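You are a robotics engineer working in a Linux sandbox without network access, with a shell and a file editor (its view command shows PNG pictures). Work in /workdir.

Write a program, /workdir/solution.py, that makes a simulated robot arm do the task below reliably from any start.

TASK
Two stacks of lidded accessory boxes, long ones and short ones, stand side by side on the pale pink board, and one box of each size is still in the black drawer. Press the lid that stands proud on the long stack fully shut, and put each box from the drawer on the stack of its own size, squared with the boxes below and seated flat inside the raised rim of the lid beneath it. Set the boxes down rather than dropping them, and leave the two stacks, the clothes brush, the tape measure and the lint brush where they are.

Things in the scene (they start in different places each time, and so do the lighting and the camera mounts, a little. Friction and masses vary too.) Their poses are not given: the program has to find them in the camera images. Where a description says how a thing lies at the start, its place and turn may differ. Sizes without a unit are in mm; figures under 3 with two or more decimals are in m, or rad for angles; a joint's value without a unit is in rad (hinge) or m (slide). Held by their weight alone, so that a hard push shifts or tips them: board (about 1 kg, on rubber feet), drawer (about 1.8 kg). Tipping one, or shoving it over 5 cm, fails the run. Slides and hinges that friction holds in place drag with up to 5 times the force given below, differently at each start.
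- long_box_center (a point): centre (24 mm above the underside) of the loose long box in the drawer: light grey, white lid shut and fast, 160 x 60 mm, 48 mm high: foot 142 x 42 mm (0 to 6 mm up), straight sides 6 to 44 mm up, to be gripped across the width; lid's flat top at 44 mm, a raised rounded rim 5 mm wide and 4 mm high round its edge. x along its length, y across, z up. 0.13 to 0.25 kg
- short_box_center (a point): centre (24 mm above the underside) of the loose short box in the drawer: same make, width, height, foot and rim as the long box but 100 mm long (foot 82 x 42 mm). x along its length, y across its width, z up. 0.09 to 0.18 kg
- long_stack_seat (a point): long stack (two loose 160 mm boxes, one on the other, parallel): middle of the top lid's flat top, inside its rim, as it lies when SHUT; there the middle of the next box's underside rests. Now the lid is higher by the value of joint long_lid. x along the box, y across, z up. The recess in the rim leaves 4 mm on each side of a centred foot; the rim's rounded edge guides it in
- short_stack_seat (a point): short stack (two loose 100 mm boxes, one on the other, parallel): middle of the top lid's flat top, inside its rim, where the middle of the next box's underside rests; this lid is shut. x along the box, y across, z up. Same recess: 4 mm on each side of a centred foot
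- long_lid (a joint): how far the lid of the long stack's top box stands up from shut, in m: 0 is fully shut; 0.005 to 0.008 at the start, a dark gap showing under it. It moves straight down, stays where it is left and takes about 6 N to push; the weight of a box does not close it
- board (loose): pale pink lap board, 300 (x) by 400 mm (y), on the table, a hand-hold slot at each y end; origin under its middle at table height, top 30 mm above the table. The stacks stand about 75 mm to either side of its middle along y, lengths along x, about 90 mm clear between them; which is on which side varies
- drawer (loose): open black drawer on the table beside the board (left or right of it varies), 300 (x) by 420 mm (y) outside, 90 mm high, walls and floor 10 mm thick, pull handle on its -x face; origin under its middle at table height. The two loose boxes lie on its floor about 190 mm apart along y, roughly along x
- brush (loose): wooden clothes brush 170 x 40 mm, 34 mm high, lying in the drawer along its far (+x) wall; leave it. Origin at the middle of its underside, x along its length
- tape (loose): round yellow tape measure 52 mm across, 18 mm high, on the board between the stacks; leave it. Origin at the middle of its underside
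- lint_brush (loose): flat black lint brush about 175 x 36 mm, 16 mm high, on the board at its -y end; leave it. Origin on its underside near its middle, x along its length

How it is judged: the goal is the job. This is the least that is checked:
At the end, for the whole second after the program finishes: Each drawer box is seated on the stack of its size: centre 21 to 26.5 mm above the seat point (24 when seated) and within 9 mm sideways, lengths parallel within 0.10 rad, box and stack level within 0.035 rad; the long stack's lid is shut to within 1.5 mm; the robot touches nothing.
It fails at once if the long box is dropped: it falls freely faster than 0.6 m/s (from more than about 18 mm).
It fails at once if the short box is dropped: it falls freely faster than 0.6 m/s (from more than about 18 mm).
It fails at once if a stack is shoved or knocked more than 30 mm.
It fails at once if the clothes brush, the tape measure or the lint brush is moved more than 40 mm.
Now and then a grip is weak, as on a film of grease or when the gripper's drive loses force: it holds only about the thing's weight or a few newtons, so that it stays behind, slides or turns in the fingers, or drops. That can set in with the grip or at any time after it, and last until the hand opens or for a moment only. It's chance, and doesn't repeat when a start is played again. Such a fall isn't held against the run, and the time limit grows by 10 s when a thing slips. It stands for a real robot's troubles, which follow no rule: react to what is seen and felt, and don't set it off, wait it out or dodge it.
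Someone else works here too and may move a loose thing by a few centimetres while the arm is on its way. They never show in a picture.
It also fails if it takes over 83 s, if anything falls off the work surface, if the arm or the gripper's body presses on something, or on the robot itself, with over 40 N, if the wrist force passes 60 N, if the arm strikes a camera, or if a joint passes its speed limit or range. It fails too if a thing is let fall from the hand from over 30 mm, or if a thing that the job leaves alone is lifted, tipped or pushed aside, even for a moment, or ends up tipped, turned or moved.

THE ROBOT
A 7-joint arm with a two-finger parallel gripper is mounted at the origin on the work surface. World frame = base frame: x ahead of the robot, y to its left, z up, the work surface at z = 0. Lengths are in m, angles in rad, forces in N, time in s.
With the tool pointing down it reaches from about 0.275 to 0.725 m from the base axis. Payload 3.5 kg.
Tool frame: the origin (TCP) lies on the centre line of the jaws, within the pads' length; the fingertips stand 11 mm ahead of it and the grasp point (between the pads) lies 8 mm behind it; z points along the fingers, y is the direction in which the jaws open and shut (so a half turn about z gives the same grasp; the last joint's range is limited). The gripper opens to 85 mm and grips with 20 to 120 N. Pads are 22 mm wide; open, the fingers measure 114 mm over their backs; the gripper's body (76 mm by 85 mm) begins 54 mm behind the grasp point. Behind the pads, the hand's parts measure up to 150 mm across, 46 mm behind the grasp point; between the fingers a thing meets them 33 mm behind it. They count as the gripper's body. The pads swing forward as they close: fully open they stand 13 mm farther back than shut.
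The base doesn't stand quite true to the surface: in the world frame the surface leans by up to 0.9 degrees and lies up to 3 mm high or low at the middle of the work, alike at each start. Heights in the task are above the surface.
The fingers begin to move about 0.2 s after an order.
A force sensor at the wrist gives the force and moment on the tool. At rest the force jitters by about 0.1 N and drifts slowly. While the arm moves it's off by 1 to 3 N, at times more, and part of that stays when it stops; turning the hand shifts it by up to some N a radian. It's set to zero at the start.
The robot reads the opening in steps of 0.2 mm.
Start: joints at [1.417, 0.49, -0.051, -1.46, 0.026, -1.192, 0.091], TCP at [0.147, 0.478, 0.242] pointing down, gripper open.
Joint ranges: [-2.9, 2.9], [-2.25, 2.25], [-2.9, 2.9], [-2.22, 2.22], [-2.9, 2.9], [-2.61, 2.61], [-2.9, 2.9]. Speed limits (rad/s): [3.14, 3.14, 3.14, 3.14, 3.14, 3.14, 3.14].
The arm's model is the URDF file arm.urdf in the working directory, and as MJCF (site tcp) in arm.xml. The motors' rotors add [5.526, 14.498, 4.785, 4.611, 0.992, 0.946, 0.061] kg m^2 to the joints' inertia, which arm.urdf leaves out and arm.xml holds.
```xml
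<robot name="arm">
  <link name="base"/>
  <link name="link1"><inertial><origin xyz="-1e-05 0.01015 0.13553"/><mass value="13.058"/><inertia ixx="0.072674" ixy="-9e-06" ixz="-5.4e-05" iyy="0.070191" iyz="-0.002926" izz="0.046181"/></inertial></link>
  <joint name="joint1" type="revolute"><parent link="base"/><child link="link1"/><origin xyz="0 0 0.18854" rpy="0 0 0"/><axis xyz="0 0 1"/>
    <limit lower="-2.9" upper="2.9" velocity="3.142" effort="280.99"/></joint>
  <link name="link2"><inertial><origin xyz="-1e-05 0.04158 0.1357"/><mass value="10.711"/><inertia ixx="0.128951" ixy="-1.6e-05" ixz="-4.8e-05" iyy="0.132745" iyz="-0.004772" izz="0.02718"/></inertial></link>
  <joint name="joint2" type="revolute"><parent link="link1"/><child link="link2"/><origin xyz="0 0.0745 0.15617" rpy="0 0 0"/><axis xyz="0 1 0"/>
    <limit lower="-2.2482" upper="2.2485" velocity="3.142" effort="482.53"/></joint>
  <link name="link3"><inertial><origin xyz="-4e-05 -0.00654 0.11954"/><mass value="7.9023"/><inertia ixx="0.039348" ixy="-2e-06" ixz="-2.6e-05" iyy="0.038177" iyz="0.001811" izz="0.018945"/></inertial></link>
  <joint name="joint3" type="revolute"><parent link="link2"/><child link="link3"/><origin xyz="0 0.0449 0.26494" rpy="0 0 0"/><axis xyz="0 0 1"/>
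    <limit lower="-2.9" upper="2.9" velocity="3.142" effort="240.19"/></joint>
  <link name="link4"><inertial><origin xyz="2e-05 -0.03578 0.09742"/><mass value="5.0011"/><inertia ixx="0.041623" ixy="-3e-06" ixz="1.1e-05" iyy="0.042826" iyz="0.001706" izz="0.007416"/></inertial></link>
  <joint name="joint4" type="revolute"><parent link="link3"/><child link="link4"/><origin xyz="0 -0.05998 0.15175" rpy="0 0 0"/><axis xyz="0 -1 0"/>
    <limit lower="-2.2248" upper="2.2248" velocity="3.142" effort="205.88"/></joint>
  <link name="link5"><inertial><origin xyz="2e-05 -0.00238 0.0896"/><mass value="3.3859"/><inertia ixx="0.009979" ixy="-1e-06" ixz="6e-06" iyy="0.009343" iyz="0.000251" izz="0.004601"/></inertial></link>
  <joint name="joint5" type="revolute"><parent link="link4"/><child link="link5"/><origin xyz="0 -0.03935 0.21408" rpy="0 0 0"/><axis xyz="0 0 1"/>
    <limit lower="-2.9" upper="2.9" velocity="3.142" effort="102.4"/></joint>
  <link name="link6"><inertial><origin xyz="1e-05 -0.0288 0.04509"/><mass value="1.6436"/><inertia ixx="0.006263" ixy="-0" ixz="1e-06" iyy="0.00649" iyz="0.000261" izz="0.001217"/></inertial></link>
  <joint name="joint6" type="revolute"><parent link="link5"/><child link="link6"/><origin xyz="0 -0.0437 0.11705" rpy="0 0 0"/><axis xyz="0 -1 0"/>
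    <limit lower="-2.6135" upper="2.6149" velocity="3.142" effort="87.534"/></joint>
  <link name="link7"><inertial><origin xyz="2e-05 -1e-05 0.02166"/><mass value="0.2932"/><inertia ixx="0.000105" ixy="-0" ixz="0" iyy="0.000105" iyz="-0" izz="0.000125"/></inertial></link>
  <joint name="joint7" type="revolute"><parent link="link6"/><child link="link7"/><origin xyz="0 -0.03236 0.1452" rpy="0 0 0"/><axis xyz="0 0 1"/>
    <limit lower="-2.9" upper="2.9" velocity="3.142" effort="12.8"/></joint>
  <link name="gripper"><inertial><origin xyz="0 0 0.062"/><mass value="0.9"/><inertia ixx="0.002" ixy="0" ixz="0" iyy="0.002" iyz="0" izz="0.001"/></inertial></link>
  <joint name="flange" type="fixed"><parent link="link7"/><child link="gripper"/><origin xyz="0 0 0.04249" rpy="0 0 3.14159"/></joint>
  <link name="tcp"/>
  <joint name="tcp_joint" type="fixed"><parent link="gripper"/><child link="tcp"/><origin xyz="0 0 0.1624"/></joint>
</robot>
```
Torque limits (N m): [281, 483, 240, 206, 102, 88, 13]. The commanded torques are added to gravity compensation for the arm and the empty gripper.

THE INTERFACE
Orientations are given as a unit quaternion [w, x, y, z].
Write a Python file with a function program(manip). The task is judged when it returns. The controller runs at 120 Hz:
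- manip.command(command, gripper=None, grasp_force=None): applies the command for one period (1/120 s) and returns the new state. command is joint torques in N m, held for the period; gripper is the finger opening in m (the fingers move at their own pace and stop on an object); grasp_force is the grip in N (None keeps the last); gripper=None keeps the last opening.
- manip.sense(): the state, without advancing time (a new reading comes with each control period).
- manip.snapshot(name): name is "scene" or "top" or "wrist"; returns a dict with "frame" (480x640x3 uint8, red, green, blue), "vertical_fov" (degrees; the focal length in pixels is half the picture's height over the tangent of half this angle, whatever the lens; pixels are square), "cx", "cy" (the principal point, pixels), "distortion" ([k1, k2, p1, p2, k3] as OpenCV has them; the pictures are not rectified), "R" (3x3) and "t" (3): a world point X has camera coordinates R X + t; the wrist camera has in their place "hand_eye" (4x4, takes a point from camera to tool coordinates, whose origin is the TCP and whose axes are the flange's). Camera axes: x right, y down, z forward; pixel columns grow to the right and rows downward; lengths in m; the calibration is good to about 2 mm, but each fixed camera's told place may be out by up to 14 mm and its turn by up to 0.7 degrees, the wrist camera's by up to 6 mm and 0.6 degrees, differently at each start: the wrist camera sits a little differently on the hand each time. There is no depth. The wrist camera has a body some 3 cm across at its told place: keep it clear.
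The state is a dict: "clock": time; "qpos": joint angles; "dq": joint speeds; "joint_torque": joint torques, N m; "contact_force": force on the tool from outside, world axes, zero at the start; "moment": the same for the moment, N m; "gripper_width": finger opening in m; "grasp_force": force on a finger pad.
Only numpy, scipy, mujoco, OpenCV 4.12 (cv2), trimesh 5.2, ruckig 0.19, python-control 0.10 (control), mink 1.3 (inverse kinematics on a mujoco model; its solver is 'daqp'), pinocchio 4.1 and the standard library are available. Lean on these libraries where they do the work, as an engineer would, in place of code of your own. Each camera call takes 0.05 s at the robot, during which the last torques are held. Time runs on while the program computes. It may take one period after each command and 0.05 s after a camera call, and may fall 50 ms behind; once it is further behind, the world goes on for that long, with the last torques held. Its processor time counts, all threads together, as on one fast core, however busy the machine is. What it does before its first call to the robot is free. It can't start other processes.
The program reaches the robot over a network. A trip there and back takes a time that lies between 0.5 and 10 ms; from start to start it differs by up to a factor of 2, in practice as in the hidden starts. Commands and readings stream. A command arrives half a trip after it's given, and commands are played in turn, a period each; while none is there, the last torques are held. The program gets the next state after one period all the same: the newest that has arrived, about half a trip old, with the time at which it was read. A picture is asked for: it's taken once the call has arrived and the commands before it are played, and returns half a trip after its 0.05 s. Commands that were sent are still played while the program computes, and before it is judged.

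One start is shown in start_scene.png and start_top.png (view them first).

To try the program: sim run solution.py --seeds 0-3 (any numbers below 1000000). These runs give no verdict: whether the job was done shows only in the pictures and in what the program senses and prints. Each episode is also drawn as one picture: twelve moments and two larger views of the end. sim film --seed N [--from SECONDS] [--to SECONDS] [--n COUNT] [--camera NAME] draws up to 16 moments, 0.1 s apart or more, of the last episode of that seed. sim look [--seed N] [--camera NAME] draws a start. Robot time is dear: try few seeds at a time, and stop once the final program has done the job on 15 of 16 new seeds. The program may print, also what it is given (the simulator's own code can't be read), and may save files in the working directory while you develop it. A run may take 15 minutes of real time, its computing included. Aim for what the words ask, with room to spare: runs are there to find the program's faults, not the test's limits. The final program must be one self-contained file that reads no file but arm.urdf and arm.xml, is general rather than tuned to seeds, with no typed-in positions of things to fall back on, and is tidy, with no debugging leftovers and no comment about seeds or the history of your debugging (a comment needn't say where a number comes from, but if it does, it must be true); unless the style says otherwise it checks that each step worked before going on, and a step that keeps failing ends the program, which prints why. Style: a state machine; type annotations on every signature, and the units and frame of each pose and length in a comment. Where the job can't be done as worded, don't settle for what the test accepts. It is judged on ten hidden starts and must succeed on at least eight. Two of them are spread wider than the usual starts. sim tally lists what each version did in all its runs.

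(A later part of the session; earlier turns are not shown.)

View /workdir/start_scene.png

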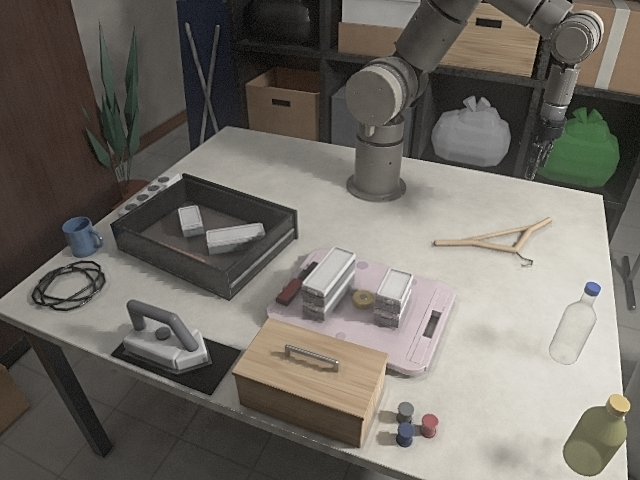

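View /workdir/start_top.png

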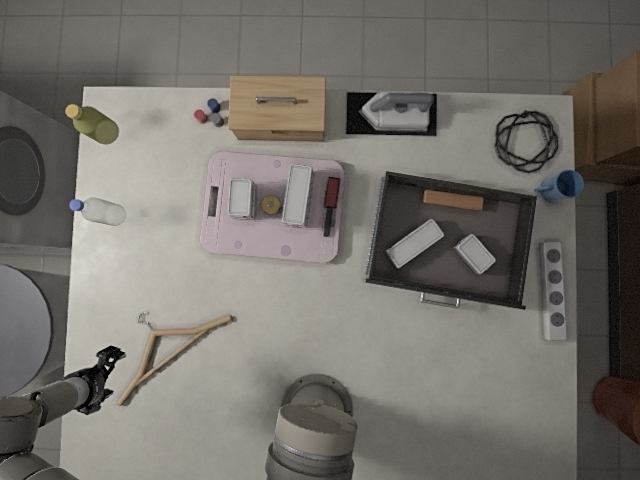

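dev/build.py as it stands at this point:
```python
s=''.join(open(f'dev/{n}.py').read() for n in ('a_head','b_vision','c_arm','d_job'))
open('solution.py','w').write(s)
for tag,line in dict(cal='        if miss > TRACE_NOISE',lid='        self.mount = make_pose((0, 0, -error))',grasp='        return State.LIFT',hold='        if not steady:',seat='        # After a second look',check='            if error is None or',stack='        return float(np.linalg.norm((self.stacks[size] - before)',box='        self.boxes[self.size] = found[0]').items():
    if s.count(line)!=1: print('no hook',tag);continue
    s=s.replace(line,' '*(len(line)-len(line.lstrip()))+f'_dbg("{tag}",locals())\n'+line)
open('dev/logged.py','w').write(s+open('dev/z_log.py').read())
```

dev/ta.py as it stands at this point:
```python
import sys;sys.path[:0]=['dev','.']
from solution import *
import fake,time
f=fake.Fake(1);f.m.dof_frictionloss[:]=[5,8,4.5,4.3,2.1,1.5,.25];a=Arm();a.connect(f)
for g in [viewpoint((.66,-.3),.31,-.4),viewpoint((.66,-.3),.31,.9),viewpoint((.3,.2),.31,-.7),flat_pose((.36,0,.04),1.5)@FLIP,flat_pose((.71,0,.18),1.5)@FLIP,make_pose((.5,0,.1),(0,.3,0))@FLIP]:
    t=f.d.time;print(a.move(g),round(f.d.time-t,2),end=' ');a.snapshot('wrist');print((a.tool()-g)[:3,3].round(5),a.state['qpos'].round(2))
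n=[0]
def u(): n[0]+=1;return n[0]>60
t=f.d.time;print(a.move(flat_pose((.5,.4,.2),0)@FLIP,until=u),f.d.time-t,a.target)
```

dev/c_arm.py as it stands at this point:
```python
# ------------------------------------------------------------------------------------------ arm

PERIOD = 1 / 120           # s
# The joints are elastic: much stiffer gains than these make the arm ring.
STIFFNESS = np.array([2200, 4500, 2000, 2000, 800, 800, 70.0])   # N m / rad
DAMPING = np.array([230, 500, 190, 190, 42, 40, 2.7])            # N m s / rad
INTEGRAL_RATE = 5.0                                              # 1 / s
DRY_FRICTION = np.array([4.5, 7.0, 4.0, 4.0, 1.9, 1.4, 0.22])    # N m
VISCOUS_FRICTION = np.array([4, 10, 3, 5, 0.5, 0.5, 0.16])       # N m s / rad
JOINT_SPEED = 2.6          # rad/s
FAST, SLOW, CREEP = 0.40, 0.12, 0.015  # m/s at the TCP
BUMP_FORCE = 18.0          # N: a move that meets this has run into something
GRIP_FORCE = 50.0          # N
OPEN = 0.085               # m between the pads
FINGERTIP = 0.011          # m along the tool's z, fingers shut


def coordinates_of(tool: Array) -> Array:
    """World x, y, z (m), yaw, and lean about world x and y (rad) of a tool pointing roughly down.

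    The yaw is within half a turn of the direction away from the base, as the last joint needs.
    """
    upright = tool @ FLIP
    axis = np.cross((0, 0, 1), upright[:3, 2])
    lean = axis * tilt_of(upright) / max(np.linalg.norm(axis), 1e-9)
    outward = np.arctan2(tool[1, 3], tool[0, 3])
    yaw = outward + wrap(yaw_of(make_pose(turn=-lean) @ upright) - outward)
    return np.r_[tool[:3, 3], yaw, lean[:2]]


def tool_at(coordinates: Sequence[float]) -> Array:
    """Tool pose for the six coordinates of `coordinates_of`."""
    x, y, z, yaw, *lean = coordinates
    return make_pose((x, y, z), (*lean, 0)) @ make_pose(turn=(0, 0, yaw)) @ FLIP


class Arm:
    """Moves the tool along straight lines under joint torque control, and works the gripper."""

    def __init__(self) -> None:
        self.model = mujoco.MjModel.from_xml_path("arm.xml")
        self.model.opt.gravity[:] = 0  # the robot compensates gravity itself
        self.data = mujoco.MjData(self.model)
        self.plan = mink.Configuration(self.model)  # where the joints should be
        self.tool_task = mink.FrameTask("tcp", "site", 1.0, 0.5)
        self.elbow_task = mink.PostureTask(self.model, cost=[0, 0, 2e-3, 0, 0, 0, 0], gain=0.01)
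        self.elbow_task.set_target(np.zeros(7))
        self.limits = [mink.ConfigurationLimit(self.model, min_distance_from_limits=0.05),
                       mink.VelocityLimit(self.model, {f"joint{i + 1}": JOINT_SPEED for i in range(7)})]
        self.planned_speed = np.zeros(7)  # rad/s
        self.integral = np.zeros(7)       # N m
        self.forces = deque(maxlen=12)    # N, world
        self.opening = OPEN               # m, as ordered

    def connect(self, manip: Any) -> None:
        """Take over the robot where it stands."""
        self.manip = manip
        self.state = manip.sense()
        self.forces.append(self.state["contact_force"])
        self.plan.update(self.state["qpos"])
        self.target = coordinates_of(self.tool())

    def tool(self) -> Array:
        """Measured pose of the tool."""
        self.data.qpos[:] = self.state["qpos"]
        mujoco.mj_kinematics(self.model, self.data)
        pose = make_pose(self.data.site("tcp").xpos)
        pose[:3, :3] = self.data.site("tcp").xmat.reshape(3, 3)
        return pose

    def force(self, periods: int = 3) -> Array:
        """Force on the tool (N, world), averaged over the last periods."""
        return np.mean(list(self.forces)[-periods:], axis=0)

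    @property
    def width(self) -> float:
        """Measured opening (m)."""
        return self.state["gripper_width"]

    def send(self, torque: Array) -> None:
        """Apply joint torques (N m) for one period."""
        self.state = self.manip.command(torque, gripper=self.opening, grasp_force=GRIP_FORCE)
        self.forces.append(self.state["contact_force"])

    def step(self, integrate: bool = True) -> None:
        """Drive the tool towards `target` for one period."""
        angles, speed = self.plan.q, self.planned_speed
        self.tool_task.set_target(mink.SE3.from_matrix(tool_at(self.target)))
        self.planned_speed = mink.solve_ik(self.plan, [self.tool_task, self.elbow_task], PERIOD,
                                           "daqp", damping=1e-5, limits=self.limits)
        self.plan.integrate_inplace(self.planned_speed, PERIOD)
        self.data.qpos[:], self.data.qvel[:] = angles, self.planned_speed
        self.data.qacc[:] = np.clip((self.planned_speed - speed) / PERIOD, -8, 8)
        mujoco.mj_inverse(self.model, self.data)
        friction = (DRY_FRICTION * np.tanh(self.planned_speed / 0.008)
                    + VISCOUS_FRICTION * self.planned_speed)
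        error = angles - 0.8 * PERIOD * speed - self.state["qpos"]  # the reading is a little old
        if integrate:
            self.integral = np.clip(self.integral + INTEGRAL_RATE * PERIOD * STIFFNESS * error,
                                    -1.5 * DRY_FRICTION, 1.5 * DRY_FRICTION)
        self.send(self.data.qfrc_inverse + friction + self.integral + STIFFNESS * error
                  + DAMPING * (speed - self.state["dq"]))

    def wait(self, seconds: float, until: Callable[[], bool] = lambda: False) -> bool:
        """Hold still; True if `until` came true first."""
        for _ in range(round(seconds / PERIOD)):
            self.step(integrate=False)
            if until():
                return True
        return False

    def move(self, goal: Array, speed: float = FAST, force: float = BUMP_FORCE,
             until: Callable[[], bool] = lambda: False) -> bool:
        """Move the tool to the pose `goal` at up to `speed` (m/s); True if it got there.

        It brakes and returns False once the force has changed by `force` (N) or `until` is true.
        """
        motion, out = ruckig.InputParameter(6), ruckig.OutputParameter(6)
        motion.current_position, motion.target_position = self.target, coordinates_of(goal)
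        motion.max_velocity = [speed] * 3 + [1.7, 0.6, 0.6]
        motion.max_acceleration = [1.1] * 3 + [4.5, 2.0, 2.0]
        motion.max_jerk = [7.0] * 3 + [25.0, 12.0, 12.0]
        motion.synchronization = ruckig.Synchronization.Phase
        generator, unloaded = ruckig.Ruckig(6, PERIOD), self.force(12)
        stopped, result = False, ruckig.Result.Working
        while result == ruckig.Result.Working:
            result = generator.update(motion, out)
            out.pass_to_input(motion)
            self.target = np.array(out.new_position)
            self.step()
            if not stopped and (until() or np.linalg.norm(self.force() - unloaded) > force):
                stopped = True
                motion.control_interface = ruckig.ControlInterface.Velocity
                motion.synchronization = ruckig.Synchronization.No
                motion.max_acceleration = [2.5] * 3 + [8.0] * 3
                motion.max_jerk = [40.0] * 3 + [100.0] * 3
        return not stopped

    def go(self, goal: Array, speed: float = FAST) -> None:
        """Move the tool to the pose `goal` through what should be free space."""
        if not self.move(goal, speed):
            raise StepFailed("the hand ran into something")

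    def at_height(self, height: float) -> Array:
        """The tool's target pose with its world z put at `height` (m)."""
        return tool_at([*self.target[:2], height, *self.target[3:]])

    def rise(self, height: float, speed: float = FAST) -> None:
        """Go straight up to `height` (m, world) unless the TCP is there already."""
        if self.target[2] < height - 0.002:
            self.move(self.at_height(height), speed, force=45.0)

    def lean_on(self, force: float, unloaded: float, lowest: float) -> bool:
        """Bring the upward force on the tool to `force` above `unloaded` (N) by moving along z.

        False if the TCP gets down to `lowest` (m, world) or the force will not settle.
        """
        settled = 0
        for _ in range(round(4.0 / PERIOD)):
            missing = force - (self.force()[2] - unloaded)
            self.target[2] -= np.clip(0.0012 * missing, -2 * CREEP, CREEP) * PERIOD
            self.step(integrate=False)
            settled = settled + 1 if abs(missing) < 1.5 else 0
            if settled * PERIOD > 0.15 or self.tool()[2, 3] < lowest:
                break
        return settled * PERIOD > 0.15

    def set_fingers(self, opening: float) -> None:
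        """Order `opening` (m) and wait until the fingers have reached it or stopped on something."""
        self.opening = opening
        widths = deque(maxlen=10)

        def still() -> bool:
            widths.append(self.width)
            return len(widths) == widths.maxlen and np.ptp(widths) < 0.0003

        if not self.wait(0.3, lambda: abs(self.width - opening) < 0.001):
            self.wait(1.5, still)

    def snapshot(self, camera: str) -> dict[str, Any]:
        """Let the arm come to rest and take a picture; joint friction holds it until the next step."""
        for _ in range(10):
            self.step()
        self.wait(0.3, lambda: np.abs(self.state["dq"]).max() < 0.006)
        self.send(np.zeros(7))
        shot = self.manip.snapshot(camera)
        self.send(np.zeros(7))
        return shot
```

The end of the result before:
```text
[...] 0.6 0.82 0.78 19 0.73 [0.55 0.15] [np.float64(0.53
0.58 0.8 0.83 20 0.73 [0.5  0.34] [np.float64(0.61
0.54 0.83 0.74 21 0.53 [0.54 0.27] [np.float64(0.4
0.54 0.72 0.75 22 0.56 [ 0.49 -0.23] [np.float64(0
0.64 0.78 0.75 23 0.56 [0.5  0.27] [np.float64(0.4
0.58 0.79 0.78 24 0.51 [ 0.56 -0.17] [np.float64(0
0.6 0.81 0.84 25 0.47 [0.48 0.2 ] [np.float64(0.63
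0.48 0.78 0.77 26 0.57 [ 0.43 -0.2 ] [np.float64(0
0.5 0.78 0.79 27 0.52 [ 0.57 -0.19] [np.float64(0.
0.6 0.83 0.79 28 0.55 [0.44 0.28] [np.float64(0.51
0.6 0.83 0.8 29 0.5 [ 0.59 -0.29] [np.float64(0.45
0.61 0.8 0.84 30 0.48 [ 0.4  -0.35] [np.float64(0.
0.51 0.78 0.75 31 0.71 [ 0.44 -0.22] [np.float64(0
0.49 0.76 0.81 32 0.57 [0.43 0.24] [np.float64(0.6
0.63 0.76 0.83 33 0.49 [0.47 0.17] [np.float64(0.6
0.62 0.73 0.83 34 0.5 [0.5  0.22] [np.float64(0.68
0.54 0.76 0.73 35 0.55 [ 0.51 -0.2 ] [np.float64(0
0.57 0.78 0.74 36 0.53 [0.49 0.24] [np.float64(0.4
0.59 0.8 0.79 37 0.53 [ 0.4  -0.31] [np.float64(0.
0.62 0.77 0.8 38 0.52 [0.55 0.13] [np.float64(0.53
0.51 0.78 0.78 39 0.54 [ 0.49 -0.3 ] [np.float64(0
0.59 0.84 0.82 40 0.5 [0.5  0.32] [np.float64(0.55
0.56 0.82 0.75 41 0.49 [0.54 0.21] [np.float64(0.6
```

```bash
cd /workdir; sed -i 's/cost=\[0, 0, 2e-3, 0, 0, 0, 0\], gain=0.01/cost=[0, 0, 0.02, 0, 0, 0, 0], gain=0.02/' dev/c_arm.py; python3 dev/build.py; python3 dev/ta.py; sim run dev/logged.py --seeds 3
```

```text
True 2.4 [-0.0e+00  3.1e-04 -4.0e-05] [-0.34  0.9   0.   -0.5  -0.   -1.74  0.06]
True 1.32 [ 8.0e-05  2.3e-04 -3.0e-05] [-0.38  0.9   0.   -0.5  -0.   -1.74 -1.28]
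True 1.81 [ 2.e-05 -4.e-05  1.e-04] [ 0.83  0.08  0.   -1.8  -0.   -1.26  1.53]
True 1.86 [-6.0e-05  2.0e-04  1.8e-04] [ 0.15  0.57  0.   -2.17 -0.   -0.4  -1.34]
True 1.4 [-0.00051 -0.00071 -0.00058] [ 0.08  1.13  0.   -0.42 -0.   -1.59 -1.42]
True 1.44 [ 6.0e-05  7.7e-04 -2.1e-04] [ 0.1   0.88 -0.   -1.25  0.03 -1.32  0.08]
False 0.7333333333339169 [ 5.00000000e-01  1.44464406e-01  1.29839596e-01 -1.26613380e-16
 -4.13445496e-99  2.09019396e-01]
seed 3: ran (44.62 s, 0.52 s of it while the program computed)
  peaks (forces smoothed over 0.04 s; joint_speed as a share of its limit): {'wrist_N': 37.51, 'joint_speed': 0.57}
  printed:
    6.7 cal [-1.1767  1.0487  0.    ] 0.14 [3, 3] {'long': array([0.3588, 0.3001, 0.1323]), 'short': array([0.4168, 0.1665, 0.1237])}
    8.2   stack long [ 0.2 -1.1  0.1  0.4  9.4 -0.1]
    13.3   stack long [-0.7 -0.5  0.1 -0.1  8.8  0.7]
    13.3 lid travel 6.7 zerr -1.2 long-short 1.9
    15.7   box [-6.6  5.8 -1.8  0.2  2.5 12.7]
    16.8   box [ 0.2 -0.6 -1.3 -0.  -0.4 -2.3]
    18.1 long held [-0.1 -0.9 17.1 -0.2  1.6  2.7] bias [ -1.2 -23.9] w 0.059
    18.7   hold [ 0.  0. -0.  0. -0. -0.]
    19.8   hold [  0.    0.4  -1.4  -0.  -22.1  -5.8]
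    21.9   hold [ 0.4  1.2 -1.4 -0.1 19.2 -6.3]
    21.9   stack long [ 0.2  1.3  0.1  1.2  2.8 -1.2]
    24.1   hold [ 0.4  0.6 -1.5 -0.   8.6 -1.6]
    24.1   seat [ 0.4 -0.2  1.3 -0.5 -1.1 -0.3]
    26.1   check long [ 0.5  0.4  0.  -0.4  2.4 -2.8]
    28.0   box [-1.8 -1.  -2.9  0.1 -1.4 -2.6]
    29.1   box [ 0.5 -0.7  0.2 -0.   0.9 -0.2]
    31.8 s, GRASP: the fingers did not close on the middle of the short box
    32.9   box [-0.   0.1 -0.3  0.3 -0.1  0.3]
    35.6 s, GRASP: the fingers did not close on the middle of the short box
    36.6   box [ 0.2 -0.5 -0.   0.   0.3 -1.7]
    39.3 s, GRASP: the fingers did not close on the middle of the short box
    39.6   box [ 0.1  0.7  0.7  0.2 -1.1 -0.9]
    40.6   box [-0.  -0.6 -0.7 -0.1  0.3  1.6]
    43.3 s, GRASP: the fingers did not close on the middle of the short box
    Giving up: GRASP keeps failing.
    log 16452_731
seed 3 drawn, picture: /workdir/pics/film_4_3.png
1 run
```

```bash
cd /workdir; cat > dev/vw.py <<'E'
import sys,pickle,glob,numpy as np,cv2
D=pickle.load(open(glob.glob(f'data/r_{sys.argv[1]}*')[0],'rb'));L=D['L']
t0,t1=(float(sys.argv[2]),float(sys.argv[3])) if len(sys.argv)>2 else (0,999)
im=[]
for s in D['S']:
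    if t0<=s['clock']<=t1:
        i=s['frame'][...,::-1].copy();cv2.putText(i,'%.1f %s'%(s['clock'],s['state']),(5,25),0,.8,(0,255,255),2);im.append(i)
n=3 if len(im)<10 else 4
while len(im)%n: im.append(im[0]*0)
M=np.vstack([np.hstack(im[i:i+n]) for i in range(0,len(im),n)]);cv2.imwrite('m.png',cv2.resize(M,None,fx=min(1,1920/M.shape[1]),fy=min(1,1920/M.shape[1]),interpolation=cv2.INTER_AREA))
import mujoco,matplotlib;matplotlib.use('Agg');import matplotlib.pyplot as P
m=mujoco.MjModel.from_xml_path('arm.xml');d=mujoco.MjData(m);L=L[(L[:,0]>=t0)&(L[:,0]<=t1)];X=[]
for q in L[:,7:14]: d.qpos[:]=q;mujoco.mj_kinematics(m,d);X.append(d.site_xpos[0].copy())
X=np.array(X);f,x=P.subplots(5,figsize=(18,12),sharex=True);t=L[:,0]
x[0].plot(t,X[:,2]);x[1].plot(t,(X-L[:,1:4])*1e3);x[1].set_ylim(-6,8);x[2].plot(t,L[:,14:17]);x[2].set_ylim(-6,14 if len(sys.argv)<5 else 45);x[3].plot(t,L[:,17]*1e3);x[3].plot(t,L[:,18]);x[4].plot(t,L[:,26:29])
for a in x:a.grid()
for c,nm in D['ev']:
    if t0<=c<=t1: x[0].axvline(c,c='k',lw=.5);x[0].text(c,X[:,2].max(),nm,rotation=90,va='top')
P.tight_layout();P.savefig('m1.png')
E
python3 dev/vw.py 16452 7 32
```

View /workdir/m.png

View /workdir/m1.png

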